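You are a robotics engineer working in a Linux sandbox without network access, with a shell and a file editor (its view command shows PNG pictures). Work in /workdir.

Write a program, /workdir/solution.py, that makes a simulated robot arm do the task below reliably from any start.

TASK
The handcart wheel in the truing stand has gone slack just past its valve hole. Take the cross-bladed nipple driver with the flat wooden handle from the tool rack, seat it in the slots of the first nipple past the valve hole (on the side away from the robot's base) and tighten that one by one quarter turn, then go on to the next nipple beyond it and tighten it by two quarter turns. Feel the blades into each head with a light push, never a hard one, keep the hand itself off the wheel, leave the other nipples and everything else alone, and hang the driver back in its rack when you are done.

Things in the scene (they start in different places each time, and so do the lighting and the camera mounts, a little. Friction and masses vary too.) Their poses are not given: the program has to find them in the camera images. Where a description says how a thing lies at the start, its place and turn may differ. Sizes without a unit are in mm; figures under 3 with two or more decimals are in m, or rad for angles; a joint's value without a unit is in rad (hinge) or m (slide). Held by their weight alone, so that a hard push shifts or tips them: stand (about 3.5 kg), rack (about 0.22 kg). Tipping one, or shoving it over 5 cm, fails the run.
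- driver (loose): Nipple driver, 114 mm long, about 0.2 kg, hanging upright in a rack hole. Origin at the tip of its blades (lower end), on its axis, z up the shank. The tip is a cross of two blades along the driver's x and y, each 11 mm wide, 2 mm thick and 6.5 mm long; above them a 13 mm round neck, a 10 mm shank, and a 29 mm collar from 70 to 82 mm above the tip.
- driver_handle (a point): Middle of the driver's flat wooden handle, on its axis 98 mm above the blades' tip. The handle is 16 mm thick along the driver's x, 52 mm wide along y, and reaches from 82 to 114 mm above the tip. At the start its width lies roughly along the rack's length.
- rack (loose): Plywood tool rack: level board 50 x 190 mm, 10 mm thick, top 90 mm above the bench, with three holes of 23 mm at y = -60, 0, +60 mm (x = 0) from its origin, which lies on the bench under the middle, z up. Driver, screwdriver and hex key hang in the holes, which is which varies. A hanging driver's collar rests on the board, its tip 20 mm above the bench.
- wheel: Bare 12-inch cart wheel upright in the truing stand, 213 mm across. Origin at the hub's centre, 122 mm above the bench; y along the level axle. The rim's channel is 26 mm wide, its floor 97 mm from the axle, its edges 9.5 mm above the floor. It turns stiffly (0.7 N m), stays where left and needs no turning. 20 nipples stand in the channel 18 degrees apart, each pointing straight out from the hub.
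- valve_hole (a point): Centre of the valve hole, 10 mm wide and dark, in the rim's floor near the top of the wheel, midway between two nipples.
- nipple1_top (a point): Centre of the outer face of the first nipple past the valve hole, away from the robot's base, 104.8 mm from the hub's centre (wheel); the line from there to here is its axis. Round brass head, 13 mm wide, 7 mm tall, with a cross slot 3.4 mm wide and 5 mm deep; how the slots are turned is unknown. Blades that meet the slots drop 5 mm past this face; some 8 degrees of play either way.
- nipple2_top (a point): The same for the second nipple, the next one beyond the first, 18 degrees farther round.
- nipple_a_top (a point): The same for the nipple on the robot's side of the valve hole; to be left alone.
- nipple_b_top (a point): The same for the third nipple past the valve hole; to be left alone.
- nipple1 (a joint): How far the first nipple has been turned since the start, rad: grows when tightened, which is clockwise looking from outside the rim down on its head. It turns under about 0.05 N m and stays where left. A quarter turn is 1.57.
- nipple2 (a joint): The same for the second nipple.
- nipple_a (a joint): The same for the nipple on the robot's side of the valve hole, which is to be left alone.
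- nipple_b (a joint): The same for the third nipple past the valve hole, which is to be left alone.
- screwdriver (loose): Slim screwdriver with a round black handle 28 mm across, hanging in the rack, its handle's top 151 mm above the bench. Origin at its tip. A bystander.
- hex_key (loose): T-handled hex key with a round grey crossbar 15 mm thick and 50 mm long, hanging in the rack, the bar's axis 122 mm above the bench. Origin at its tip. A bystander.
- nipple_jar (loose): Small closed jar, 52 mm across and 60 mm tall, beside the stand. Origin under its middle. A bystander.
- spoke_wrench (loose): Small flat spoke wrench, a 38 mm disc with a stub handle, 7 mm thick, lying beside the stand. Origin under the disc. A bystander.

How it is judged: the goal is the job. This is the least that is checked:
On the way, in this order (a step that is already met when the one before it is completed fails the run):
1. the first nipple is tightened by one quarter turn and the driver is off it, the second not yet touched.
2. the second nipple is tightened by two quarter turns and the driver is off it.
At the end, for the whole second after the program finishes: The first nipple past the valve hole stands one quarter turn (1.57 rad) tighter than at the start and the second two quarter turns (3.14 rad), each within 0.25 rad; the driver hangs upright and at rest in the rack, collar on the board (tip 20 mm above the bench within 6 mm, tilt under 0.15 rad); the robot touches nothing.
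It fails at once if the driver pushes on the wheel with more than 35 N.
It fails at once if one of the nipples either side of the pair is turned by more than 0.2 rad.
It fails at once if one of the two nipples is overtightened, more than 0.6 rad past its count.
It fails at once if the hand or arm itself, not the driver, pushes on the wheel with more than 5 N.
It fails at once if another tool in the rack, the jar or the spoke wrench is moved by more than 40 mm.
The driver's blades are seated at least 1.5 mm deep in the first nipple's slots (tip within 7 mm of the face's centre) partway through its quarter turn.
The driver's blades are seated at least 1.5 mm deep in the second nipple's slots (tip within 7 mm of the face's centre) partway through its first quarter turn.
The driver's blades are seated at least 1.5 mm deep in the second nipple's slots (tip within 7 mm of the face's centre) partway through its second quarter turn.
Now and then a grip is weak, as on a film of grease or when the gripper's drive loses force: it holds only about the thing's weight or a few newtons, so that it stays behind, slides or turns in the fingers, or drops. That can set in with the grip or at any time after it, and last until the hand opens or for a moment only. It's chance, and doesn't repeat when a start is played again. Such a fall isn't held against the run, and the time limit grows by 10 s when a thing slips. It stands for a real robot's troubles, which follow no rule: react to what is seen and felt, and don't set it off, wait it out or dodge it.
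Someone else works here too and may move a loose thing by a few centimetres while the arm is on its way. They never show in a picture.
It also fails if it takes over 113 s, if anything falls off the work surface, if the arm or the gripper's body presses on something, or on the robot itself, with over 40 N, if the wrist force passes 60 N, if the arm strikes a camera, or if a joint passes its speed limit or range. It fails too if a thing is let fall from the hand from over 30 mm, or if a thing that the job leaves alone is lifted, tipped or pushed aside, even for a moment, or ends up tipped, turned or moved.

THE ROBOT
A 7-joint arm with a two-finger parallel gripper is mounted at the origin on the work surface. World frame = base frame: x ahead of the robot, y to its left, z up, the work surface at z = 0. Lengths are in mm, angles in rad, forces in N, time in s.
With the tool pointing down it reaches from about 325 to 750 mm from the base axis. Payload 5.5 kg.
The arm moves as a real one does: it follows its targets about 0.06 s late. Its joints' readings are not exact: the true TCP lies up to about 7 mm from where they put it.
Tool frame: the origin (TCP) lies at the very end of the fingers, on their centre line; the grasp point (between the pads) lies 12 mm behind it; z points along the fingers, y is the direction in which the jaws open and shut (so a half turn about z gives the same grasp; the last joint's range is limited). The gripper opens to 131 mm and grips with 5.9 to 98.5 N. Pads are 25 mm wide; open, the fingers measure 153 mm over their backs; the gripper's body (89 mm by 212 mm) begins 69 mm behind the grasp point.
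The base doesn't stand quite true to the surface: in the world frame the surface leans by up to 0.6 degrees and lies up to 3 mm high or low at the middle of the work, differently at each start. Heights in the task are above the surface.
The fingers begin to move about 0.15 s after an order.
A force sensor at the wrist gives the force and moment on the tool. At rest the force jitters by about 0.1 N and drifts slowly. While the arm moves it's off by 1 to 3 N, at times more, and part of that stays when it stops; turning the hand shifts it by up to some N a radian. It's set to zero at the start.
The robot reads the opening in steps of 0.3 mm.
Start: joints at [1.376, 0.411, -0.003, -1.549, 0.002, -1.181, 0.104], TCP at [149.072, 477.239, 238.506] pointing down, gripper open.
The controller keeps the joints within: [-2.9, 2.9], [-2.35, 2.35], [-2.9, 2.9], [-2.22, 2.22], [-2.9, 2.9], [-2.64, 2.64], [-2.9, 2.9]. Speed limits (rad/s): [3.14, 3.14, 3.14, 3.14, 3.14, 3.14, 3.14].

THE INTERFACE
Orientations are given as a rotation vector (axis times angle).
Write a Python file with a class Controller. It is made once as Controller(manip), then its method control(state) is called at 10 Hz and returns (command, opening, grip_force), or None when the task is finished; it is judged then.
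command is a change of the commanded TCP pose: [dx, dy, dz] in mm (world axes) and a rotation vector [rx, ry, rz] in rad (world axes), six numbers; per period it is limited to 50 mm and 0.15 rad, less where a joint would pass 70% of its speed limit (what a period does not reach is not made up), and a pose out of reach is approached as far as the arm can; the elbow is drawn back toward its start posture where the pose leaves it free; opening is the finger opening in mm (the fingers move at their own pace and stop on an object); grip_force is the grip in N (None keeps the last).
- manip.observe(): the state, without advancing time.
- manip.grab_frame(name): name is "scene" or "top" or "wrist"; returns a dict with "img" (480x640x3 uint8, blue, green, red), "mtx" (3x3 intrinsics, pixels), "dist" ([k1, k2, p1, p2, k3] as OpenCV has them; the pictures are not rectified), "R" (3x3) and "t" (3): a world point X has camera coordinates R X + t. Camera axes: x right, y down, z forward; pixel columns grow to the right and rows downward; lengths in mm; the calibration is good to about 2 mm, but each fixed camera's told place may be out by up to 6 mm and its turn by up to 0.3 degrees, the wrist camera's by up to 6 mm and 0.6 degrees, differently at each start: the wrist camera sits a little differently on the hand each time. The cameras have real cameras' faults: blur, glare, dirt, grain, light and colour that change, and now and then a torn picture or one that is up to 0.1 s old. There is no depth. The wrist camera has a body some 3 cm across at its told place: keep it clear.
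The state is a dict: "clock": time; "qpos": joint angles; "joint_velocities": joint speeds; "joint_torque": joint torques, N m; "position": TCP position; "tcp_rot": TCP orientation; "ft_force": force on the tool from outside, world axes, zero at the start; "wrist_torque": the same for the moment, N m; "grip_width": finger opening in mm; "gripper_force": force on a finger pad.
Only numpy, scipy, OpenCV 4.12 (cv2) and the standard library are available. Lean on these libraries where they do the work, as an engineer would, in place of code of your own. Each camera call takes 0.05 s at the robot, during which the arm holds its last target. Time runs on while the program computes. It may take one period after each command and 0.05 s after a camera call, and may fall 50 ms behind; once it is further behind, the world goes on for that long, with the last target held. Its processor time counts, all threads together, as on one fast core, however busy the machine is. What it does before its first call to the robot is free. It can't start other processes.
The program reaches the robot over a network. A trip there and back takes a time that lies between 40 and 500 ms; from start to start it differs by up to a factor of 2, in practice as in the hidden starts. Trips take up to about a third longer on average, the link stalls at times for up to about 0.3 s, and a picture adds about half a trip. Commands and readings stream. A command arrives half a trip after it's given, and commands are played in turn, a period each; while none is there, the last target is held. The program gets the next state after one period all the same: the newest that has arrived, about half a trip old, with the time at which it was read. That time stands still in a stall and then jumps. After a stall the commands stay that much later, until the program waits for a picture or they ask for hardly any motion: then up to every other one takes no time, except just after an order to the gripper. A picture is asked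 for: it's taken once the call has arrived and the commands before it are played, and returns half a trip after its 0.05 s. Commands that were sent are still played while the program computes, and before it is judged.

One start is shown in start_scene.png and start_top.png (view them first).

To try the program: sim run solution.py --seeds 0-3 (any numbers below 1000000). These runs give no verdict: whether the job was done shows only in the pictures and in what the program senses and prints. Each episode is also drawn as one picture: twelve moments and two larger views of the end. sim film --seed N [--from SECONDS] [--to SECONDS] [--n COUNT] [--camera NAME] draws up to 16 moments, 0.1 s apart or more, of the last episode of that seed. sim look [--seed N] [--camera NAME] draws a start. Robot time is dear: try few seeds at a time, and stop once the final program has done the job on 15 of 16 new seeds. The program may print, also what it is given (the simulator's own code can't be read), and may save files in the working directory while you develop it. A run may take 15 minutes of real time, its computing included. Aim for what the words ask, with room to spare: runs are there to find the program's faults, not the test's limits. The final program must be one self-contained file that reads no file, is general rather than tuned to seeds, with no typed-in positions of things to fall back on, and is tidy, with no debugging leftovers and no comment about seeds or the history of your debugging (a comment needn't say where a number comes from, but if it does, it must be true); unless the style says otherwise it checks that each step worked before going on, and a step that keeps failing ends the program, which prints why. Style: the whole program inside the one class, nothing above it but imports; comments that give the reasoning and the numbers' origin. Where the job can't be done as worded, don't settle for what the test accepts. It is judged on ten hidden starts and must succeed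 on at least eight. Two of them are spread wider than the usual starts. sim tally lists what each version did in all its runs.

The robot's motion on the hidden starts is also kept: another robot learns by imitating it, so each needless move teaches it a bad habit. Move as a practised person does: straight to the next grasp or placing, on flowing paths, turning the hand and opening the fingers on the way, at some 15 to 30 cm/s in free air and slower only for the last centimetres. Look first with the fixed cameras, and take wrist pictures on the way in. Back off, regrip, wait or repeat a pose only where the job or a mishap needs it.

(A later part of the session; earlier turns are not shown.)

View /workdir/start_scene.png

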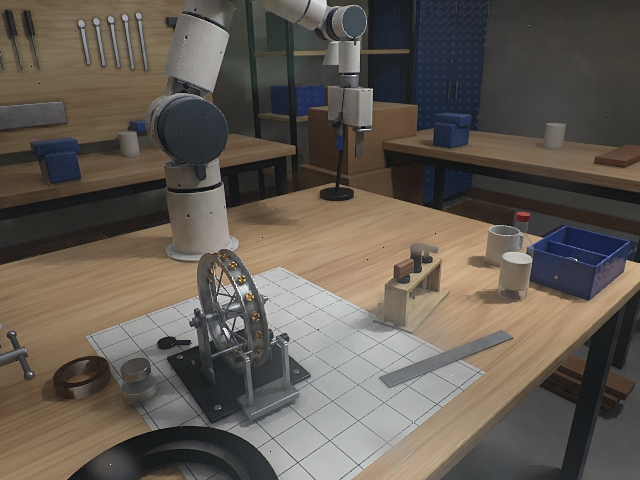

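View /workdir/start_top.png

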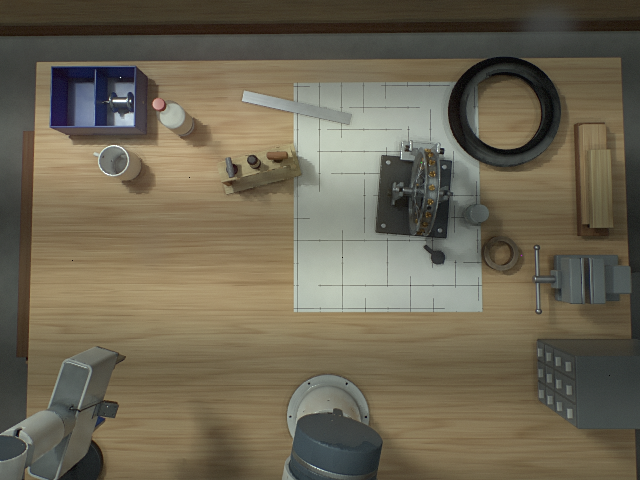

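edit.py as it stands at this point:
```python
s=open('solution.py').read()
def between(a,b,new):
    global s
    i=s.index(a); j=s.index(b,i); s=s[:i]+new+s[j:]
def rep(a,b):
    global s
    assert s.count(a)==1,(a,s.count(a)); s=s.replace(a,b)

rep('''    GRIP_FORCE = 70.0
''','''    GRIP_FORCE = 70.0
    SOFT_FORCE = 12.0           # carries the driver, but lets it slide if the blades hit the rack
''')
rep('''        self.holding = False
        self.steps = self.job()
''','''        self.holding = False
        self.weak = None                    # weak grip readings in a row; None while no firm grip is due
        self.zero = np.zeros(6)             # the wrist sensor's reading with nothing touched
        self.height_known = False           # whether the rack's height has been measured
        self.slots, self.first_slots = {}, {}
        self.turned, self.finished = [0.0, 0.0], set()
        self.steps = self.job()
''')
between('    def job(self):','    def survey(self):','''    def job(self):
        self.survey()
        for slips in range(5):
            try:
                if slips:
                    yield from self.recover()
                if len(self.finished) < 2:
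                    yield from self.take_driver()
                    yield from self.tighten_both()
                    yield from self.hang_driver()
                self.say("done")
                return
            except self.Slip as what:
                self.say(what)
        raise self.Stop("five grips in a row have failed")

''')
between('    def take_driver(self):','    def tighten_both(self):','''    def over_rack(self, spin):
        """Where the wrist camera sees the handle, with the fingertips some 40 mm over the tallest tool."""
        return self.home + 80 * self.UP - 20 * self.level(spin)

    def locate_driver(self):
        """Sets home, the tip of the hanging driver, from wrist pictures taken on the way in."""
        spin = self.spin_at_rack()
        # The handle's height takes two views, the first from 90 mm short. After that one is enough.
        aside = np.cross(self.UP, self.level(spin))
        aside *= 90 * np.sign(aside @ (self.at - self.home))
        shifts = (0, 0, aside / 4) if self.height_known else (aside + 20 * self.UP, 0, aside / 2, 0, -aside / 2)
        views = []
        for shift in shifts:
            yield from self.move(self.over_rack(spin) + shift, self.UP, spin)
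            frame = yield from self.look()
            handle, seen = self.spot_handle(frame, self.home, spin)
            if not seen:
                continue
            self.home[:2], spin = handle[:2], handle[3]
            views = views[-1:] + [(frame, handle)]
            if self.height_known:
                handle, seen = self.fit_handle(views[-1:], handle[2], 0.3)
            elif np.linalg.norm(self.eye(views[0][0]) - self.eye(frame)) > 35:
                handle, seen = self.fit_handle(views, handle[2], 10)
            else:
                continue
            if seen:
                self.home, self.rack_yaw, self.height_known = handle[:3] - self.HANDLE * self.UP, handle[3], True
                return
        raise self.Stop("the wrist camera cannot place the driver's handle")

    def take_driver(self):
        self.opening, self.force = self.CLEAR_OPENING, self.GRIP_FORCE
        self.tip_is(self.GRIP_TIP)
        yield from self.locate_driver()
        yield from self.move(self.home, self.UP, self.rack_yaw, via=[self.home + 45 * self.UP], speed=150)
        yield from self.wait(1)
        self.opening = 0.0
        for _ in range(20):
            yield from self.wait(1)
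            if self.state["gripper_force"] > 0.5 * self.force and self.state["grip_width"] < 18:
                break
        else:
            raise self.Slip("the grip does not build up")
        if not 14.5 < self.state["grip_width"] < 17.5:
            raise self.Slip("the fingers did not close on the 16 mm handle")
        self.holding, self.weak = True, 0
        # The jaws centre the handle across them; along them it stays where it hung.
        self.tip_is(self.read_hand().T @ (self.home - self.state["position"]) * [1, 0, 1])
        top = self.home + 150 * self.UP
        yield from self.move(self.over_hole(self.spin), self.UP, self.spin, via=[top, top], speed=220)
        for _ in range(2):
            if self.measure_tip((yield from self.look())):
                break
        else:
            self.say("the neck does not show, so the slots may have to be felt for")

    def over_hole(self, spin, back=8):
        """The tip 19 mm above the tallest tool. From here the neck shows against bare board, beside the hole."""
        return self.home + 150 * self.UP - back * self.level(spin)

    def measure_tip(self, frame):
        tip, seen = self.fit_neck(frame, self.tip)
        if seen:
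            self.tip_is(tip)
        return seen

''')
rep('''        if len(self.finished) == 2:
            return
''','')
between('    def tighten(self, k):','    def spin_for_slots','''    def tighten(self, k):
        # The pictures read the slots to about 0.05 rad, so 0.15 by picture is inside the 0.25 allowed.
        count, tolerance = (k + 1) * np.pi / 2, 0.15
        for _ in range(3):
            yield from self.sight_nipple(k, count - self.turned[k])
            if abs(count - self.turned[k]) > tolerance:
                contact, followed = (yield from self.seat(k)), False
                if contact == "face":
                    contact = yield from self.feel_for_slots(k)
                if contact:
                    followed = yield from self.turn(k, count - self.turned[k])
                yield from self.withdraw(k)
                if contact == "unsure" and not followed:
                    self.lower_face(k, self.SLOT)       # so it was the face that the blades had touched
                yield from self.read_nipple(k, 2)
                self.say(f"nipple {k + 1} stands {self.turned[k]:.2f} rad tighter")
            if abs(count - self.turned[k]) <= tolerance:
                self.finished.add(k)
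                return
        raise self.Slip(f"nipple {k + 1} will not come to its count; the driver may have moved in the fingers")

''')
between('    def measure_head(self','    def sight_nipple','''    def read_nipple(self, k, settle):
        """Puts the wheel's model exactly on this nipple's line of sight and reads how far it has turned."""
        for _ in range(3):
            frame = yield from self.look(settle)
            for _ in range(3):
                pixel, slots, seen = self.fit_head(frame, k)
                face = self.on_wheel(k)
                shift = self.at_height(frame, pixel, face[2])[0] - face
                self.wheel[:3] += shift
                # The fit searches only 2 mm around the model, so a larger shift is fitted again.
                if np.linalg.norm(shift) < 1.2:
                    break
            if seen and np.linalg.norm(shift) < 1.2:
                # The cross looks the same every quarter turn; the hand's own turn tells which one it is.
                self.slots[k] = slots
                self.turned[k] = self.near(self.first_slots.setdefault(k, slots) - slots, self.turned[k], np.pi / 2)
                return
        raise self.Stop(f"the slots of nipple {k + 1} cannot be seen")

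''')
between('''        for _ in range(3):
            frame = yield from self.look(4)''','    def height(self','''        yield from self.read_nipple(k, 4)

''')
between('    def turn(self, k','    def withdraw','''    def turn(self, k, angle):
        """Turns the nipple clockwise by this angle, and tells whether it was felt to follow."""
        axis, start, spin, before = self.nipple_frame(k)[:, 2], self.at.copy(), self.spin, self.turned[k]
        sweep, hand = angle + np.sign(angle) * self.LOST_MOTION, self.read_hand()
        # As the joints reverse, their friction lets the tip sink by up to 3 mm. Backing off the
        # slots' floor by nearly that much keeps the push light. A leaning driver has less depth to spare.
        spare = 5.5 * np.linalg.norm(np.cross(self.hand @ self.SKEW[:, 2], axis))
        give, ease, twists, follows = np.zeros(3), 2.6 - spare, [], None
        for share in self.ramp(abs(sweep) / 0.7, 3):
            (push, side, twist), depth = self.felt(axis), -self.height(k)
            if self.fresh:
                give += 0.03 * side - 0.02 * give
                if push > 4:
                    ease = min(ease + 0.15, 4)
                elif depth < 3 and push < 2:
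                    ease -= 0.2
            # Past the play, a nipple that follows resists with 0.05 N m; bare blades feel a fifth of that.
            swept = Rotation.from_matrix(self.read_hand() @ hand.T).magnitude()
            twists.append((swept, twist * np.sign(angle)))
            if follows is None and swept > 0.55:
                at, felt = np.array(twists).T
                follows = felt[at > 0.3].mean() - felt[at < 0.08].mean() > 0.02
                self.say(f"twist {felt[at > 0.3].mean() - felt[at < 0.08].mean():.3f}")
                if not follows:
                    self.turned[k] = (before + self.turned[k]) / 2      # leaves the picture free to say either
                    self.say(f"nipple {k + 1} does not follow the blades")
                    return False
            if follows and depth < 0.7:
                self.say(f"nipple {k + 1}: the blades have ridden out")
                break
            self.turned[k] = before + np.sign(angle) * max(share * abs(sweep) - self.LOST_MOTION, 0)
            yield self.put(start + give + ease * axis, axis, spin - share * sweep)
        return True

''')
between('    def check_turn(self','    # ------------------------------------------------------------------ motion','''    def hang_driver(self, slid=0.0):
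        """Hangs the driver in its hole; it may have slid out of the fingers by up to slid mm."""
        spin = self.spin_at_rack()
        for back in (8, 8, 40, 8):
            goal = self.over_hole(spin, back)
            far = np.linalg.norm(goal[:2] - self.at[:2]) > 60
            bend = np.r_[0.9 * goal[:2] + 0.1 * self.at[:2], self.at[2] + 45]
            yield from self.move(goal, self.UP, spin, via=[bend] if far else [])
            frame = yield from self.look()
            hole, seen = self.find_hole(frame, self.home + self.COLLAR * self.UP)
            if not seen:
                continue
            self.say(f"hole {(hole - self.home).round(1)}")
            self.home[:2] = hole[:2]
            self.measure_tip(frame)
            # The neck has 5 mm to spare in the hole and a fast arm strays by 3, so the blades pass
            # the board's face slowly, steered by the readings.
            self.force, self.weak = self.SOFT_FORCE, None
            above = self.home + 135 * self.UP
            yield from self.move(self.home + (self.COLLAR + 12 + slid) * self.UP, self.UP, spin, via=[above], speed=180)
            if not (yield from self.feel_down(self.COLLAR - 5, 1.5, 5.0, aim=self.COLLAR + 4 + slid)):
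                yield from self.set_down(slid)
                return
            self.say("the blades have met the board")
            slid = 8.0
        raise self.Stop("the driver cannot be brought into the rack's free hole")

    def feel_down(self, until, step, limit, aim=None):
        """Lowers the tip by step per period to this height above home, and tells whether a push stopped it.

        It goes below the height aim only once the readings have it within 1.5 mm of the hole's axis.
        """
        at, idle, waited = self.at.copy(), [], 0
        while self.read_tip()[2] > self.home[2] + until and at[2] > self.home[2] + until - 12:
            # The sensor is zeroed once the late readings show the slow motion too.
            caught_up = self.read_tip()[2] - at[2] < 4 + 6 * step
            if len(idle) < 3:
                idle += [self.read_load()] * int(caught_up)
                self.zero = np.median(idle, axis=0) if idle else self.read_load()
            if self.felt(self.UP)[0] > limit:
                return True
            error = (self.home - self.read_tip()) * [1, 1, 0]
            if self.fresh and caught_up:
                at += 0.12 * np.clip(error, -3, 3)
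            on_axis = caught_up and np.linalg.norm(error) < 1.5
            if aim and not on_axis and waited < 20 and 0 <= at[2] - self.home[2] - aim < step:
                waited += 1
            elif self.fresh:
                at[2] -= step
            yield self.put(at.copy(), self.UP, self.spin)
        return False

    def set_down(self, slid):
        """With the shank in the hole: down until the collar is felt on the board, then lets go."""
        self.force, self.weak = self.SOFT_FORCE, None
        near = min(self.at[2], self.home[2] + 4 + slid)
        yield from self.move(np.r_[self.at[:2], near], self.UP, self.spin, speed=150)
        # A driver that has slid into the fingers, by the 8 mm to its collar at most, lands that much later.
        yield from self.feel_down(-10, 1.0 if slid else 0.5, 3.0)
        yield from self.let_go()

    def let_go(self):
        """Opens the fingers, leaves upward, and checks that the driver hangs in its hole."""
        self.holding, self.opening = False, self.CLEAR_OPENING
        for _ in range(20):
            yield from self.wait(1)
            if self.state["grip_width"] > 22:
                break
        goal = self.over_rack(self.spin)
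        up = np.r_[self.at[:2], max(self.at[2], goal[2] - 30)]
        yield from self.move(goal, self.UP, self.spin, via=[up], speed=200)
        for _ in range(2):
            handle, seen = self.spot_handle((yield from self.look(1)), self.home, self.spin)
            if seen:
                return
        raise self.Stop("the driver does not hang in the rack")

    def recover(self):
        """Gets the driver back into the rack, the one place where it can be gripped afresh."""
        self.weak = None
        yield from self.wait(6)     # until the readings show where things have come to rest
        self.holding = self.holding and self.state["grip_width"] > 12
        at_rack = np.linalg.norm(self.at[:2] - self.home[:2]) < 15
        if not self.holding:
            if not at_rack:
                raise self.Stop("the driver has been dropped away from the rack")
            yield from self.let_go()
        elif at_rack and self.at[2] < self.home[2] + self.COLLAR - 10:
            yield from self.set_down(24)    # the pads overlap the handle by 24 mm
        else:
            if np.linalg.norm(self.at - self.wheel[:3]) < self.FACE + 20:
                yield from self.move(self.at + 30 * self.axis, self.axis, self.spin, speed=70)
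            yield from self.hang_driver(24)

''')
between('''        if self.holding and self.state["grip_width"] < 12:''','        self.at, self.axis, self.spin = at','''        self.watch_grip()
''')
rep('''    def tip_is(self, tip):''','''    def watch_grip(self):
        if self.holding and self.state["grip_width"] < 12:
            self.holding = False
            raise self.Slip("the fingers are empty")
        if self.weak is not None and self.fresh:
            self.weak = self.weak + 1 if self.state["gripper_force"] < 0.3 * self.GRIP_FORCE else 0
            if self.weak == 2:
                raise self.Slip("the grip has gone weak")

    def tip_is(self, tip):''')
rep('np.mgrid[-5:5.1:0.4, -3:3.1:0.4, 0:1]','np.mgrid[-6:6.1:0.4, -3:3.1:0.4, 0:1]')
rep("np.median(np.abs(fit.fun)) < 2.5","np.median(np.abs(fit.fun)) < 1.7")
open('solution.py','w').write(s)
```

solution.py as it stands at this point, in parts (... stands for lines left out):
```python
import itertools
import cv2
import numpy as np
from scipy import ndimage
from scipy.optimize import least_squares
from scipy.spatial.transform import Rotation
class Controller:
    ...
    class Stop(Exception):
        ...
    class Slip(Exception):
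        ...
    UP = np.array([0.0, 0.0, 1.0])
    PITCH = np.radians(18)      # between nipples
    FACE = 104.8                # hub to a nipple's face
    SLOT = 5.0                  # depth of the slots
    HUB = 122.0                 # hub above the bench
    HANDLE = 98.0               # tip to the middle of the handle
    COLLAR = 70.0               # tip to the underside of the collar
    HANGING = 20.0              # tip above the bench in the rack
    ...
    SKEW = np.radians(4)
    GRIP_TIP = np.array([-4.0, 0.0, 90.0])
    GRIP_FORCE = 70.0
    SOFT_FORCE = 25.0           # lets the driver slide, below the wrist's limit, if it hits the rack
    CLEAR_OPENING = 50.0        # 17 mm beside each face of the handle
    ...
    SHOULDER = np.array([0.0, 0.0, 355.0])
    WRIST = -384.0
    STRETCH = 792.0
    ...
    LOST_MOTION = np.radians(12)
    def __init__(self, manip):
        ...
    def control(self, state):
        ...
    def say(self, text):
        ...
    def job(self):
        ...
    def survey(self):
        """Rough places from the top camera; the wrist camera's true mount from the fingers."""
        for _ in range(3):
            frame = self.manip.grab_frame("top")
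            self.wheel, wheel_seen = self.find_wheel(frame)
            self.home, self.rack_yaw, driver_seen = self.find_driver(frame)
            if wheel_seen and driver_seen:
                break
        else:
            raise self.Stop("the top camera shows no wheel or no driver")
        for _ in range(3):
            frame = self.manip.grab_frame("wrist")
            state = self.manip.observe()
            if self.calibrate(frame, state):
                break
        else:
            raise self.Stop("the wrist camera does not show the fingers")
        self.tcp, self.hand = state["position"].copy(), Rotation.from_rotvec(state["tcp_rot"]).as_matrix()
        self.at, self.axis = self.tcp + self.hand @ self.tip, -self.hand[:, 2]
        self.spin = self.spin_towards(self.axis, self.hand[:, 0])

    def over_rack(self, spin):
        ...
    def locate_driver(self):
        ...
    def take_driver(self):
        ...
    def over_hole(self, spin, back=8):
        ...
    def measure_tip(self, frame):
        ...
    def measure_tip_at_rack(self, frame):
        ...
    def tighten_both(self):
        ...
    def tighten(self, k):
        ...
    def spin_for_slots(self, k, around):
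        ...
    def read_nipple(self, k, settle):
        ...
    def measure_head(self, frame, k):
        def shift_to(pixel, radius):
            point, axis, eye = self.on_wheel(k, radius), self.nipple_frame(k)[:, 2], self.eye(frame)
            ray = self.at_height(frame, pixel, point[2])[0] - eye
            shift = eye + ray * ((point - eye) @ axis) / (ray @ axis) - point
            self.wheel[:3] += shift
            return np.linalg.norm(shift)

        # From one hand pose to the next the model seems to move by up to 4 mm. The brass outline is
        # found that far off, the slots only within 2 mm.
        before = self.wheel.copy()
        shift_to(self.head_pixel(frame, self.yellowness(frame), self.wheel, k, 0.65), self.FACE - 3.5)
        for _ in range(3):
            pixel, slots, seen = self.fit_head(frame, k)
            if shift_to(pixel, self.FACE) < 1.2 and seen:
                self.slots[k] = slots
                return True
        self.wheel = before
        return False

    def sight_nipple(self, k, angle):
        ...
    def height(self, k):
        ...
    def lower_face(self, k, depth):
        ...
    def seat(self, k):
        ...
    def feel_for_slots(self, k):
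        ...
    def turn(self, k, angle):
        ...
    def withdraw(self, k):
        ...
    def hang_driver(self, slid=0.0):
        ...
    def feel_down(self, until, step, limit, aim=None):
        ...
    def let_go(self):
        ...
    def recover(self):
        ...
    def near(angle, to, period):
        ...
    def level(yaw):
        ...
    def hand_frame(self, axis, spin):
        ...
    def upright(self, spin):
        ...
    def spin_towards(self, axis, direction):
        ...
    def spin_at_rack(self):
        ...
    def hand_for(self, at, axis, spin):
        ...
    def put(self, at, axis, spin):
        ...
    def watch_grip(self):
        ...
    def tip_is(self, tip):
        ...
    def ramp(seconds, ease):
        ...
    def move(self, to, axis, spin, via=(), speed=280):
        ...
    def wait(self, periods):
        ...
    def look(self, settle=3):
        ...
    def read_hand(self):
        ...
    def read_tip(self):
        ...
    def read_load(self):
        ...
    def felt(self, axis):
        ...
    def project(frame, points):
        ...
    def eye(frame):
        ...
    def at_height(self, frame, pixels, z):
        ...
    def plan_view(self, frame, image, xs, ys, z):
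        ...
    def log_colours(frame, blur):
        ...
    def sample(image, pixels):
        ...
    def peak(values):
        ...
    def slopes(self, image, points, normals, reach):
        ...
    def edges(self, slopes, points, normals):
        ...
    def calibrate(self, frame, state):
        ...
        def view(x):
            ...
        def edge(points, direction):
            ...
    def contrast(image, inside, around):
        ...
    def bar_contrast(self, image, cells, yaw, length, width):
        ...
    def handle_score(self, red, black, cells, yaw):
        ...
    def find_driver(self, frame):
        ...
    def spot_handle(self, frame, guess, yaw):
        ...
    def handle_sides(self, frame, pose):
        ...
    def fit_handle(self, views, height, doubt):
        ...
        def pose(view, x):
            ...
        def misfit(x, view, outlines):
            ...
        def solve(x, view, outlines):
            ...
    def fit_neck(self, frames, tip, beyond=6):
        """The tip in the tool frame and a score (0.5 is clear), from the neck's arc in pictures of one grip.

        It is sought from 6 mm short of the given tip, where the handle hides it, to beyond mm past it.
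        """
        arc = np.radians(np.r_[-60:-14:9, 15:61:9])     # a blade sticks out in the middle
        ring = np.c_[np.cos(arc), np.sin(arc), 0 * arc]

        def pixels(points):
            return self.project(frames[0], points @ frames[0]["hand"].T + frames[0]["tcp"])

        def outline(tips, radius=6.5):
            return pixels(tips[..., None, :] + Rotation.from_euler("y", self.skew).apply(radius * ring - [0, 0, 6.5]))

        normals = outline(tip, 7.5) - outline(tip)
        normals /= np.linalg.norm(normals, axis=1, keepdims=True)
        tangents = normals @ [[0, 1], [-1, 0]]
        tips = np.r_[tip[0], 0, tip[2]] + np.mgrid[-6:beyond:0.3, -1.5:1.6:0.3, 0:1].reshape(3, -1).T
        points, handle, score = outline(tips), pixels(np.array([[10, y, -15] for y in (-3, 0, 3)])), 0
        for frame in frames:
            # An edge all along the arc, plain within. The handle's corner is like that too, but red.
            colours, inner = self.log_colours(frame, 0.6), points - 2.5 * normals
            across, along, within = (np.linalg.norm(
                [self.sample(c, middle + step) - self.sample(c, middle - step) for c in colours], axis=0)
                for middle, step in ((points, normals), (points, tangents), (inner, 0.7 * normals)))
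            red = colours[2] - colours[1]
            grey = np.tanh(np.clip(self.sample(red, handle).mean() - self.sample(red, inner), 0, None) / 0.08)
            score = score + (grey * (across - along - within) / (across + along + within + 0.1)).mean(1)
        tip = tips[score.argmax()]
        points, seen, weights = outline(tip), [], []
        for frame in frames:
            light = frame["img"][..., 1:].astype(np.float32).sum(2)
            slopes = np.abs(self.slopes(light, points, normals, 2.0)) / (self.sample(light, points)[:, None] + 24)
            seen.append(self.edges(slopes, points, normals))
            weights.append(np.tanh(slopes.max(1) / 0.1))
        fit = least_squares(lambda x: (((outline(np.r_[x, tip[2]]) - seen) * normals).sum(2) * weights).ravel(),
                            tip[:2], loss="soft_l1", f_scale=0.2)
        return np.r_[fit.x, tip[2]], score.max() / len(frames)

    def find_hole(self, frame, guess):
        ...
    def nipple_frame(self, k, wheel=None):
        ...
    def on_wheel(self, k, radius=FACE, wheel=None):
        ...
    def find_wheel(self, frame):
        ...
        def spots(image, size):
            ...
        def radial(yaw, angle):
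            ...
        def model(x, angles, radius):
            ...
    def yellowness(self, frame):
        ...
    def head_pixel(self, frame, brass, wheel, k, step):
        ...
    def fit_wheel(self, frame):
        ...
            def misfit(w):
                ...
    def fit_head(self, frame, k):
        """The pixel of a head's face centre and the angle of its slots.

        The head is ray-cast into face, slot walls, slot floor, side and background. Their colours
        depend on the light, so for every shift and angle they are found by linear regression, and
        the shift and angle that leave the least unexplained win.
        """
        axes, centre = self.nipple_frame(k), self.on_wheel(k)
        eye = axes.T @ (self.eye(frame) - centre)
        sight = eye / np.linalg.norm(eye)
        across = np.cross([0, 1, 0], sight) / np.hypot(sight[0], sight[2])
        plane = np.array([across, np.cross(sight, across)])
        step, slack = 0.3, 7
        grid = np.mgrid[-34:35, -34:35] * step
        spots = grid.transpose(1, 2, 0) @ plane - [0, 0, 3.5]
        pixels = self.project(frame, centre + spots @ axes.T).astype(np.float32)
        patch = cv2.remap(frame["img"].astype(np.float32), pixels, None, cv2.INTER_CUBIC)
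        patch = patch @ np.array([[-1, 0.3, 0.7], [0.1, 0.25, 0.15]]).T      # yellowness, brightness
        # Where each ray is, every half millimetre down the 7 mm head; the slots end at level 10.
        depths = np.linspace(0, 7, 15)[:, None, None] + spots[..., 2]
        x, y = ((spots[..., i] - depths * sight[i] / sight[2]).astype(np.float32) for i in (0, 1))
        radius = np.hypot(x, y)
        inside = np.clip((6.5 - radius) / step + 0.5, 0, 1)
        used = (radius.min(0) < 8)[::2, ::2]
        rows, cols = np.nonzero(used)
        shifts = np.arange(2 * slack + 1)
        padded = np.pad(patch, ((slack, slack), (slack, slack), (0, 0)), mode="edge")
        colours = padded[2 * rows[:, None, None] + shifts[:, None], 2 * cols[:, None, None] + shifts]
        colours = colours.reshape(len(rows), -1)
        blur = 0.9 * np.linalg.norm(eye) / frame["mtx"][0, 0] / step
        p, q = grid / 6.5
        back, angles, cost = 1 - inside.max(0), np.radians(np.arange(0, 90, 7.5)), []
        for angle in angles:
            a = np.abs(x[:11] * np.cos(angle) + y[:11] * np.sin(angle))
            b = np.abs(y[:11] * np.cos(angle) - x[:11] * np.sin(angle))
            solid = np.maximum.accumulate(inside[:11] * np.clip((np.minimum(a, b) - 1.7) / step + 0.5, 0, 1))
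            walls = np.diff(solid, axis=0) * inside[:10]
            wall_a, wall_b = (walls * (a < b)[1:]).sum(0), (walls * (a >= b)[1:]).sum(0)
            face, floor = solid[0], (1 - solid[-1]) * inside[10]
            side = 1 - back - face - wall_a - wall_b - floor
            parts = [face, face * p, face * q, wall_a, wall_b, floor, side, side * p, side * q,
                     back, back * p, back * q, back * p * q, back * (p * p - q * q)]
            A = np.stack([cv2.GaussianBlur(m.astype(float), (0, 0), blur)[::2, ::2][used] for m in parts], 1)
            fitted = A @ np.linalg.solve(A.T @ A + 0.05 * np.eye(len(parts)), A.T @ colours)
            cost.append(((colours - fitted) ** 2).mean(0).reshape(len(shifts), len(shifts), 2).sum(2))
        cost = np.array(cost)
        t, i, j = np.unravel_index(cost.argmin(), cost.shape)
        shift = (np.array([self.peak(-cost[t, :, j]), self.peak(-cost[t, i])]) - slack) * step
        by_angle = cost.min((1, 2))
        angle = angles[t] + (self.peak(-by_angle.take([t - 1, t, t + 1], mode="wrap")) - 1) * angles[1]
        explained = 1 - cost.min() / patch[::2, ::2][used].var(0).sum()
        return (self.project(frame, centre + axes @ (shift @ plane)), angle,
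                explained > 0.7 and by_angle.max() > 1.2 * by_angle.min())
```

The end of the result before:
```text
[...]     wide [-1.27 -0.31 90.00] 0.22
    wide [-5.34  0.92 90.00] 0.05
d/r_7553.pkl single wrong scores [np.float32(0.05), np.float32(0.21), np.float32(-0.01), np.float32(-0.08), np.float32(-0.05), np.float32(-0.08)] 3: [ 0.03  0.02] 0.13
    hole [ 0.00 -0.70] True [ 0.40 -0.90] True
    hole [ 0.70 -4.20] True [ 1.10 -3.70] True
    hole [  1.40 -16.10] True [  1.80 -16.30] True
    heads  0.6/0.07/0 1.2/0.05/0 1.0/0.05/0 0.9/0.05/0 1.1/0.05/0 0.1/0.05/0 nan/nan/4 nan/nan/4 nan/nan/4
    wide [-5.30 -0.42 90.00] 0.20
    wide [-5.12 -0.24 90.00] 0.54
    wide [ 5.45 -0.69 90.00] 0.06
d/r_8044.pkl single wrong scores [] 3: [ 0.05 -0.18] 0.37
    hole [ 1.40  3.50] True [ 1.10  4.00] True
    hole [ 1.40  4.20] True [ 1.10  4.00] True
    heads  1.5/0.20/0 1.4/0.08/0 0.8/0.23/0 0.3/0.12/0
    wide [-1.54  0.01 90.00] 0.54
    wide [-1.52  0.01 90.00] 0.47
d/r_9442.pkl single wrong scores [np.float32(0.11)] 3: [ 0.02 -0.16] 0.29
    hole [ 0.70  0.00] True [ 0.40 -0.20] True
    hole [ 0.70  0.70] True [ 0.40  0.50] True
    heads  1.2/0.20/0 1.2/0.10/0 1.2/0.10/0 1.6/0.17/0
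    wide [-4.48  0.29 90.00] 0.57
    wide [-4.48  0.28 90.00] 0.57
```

```bash
cd /workdir && python3 - <<'E'
exec(open('edit.py').read().split("rep('''    GRIP_FORCE")[0])
rep('''        tips = np.r_[tip[0], 0, tip[2]] + np.mgrid[-6:beyond:0.3, -1.5:1.6:0.3, 0:1].reshape(3, -1).T
''','''        aside = 1 + beyond / 12     # the jaws centre the handle, and the tip with it unless that has swung far
        tips = np.r_[tip[0], 0, tip[2]] + np.mgrid[-6:beyond:0.3, -aside:aside + 0.1:0.3, 0:1].reshape(3, -1).T
''')
open('solution.py','w').write(s)
import pickle,numpy as np,cv2,time,glob
from solution import Controller as C
np.set_printoptions(precision=2,suppress=True)
c=C(None)
log,pics=pickle.load(open('d/r_7553.pkl','rb')); t0=time.time(); print(c.fit_neck([pics[17]],c.GRIP_TIP,32),time.time()-t0)
log,pics=pickle.load(open('d/r_2805.pkl','rb')); ims=[]
for n,k in ((7,0),(11,1)):
    p=pics[n]; c.wheel=p['wheel'].copy(); w0=c.wheel.copy()
    px=c.head_pixel(p,c.yellowness(p),c.wheel,k,.65); print(px-c.project(p,c.on_wheel(k,c.FACE-3.5)))
    print(c.measure_head(p,k),c.wheel-w0,c.slots)
    q=c.project(p,c.on_wheel(k,wheel=w0)).astype(int); S=10
    im=cv2.resize(p['img'][q[1]-35:q[1]+25,q[0]-30:q[0]+30],None,fx=S,fy=S,interpolation=cv2.INTER_CUBIC); im=(255*(im/255.)**.7).astype(np.uint8)
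    a=np.linspace(0,2*np.pi,16,endpoint=False); ring=np.c_[np.cos(a),np.sin(a),0*a]
    for w,col in((w0,(255,0,255)),(c.wheel,(0,255,0))):
        for u in c.project(p,c.on_wheel(k,wheel=w)+6.5*ring@c.nipple_frame(k).T): cv2.circle(im,(int((u[0]-q[0]+30.5)*S),int((u[1]-q[1]+35.5)*S)),2,col,-1)
    ims.append(im)
cv2.imwrite('z2.png',np.hstack(ims))
E
```

View /workdir/z2.png

```text
(array([12.96, -4.32, 90.  ]), np.float32(0.4557182)) 0.03868603706359863
[ 2.  -2.7]
True [ 0.59 -1.98  0.14  0.    0.  ] {0: np.float64(1.2735745769789337)}
[-0.64 -5.41]
True [-5.45 -7.05  0.68  0.    0.  ] {0: np.float64(1.2735745769789337), 1: np.float64(0.9929042705759062)}
```

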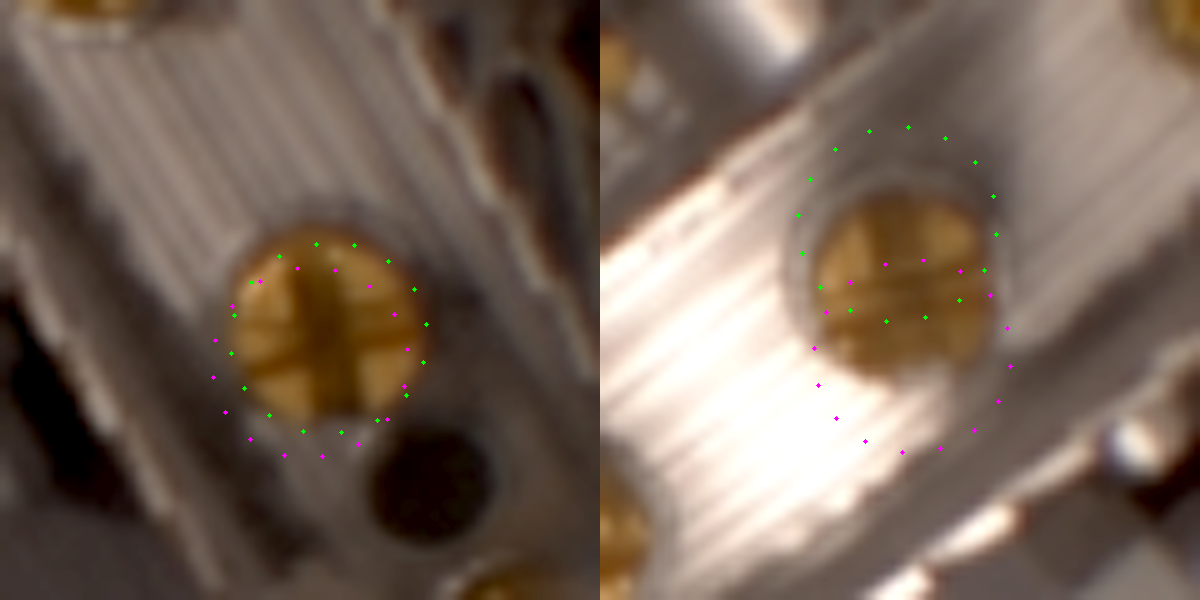

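```bash
cd /workdir && cp solution.py nk.py && python3 - <<'E'
exec(open('edit.py').read().split("rep('''    GRIP_FORCE")[0])
rep('''# yellowness, brightness
''','''# yellowness, brightness
        # Glare on the rim would outweigh the slots, so nothing counts as brighter than the head.
        patch = np.minimum(patch, np.percentile(patch[np.hypot(*grid) < 5], 95, axis=0))
''')
between('        for _ in range(3):\n            pixel, slots, seen','        self.wheel = before','''        outlined = self.wheel[:3].copy()
        for _ in range(2):
            pixel, slots, seen = self.fit_head(frame, k)
            if shift_to(pixel, self.FACE) < 1.2 and seen and np.linalg.norm(self.wheel[:3] - outlined) < 2.5:
                self.slots[k] = slots
                return True
''')
open('solution.py','w').write(s)
E
cat > thd.py <<'E'
import pickle,sys,numpy as np,glob,cv2
from solution import Controller as C
from nk import Controller as O
np.set_printoptions(precision=2,suppress=True,linewidth=220,floatmode='fixed',sign=' ')
c=C(None); o=O(None); ims=[]
for f in sorted(glob.glob('d/r_*.pkl')):
    log,pics=pickle.load(open(f,'rb')); out=''
    for n,p in enumerate(pics):
        if 'tip' in p and ('nipple' in p['where'] or 'check' in p['where']) and not ('7553' in f and n>12) and not ('2805' in f and n>11):
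            k=int(np.argmin([np.linalg.norm(p['tcp']+p['hand']@p['tip']+15*p['hand'][:,0]-c.on_wheel(k,120,wheel=p['wheel'])) for k in (0,1)]))
            c.wheel=p['wheel'].copy(); o.wheel=p['wheel'].copy(); c.slots={0:0,1:0}; ok=c.measure_head(p,k); o.measure_head(p,k)
            hp=c.head_pixel(p,c.yellowness(p),c.wheel,k,.65)-c.project(p,c.on_wheel(k,c.FACE-3.5))
            d=np.linalg.norm(c.wheel-o.wheel); out+=' %s%.2f/%.2f/%.1f'%('' if ok else 'FAIL',d,c.near(c.slots[k]-o.slots[k],0,np.pi/2),np.linalg.norm(hp)*.65)
            if d>.3 or not ok:
                q=c.project(p,c.on_wheel(k)).astype(int); S=7
                im=cv2.resize(p['img'][q[1]-20:q[1]+20,q[0]-20:q[0]+20],None,fx=S,fy=S,interpolation=cv2.INTER_CUBIC); im=(255*(im/255.)**.7).astype(np.uint8)
                a=np.linspace(0,2*np.pi,16,endpoint=False); ring=np.c_[np.cos(a),np.sin(a),0*a]
                for w,col in((o,(255,0,255)),(c,(0,255,0))):
                    for u in c.project(p,w.on_wheel(k)+6.5*np.r_[ring,[[0,0,0]]]@c.nipple_frame(k).T): cv2.circle(im,(int((u[0]-q[0]+20.5)*S),int((u[1]-q[1]+20.5)*S)),2,col,-1)
                ims.append(im)
    print(f,out)
while len(ims)%5: ims.append(ims[0]*0)
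cv2.imwrite('z2.png',np.vstack([np.hstack(ims[i:i+5]) for i in range(0,len(ims),5)]))
E
python3 thd.py
```

View /workdir/z2.png

```text
d/r_100.pkl  0.18/-0.00/0.2 0.05/0.01/0.2 0.05/0.01/0.6 0.09/-0.02/0.3
d/r_2359.pkl  0.02/0.00/0.1 0.03/0.00/0.3 0.01/-0.00/0.5 0.04/0.04/0.7
d/r_2550.pkl  0.02/0.00/0.5 0.00/-0.00/0.4 0.01/0.00/0.8 0.01/0.00/0.1
d/r_2641.pkl  0.05/0.01/0.4 0.01/-0.01/0.5 0.01/-0.00/0.2 0.03/-0.00/0.7
d/r_2805.pkl  0.72/-0.05/0.3 0.12/0.00/0.2 0.10/-0.01/1.0 0.05/-0.02/0.8 0.09/0.01/1.1 5.09/0.18/0.2
d/r_3343.pkl  0.02/-0.00/0.3 0.05/0.00/0.1 0.13/-0.00/1.3 0.01/0.01/0.6
d/r_3971.pkl  0.02/0.00/0.9 0.00/-0.00/0.1 0.01/-0.01/0.3 0.01/0.00/0.2
d/r_408.pkl  0.02/0.01/0.2 0.02/0.00/0.3 0.08/0.00/0.1 0.01/-0.01/0.3
d/r_437.pkl  0.02/0.00/0.1 0.00/0.00/0.2 0.05/-0.01/0.4 0.03/-0.00/0.4 0.04/-0.01/0.3 0.04/0.01/0.5
d/r_4926.pkl  0.03/0.00/0.3 0.03/0.00/0.2 0.05/-0.01/0.3 0.01/-0.00/0.6
d/r_543.pkl  0.01/0.00/0.3 0.02/0.00/0.3 0.26/0.01/0.3 0.07/0.01/0.9
d/r_6168.pkl  0.02/-0.00/0.1 0.04/0.00/0.6 0.03/-0.00/0.5 0.05/0.00/0.6
d/r_6844.pkl  0.05/0.00/0.2 0.03/-0.00/0.4 0.05/0.01/0.6 0.04/0.00/0.4
d/r_7553.pkl  0.01/0.00/0.4 0.05/-0.00/0.3 0.03/-0.00/0.3 0.01/0.00/0.0 0.02/-0.00/0.2 0.01/-0.00/0.3
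d/r_8044.pkl  0.09/0.01/1.2 0.03/-0.01/0.3 0.33/-0.02/0.3 0.07/0.00/0.5
d/r_9442.pkl  0.05/-0.00/0.4 0.01/-0.00/0.3 0.05/0.00/0.3 0.01/0.00/0.3
```

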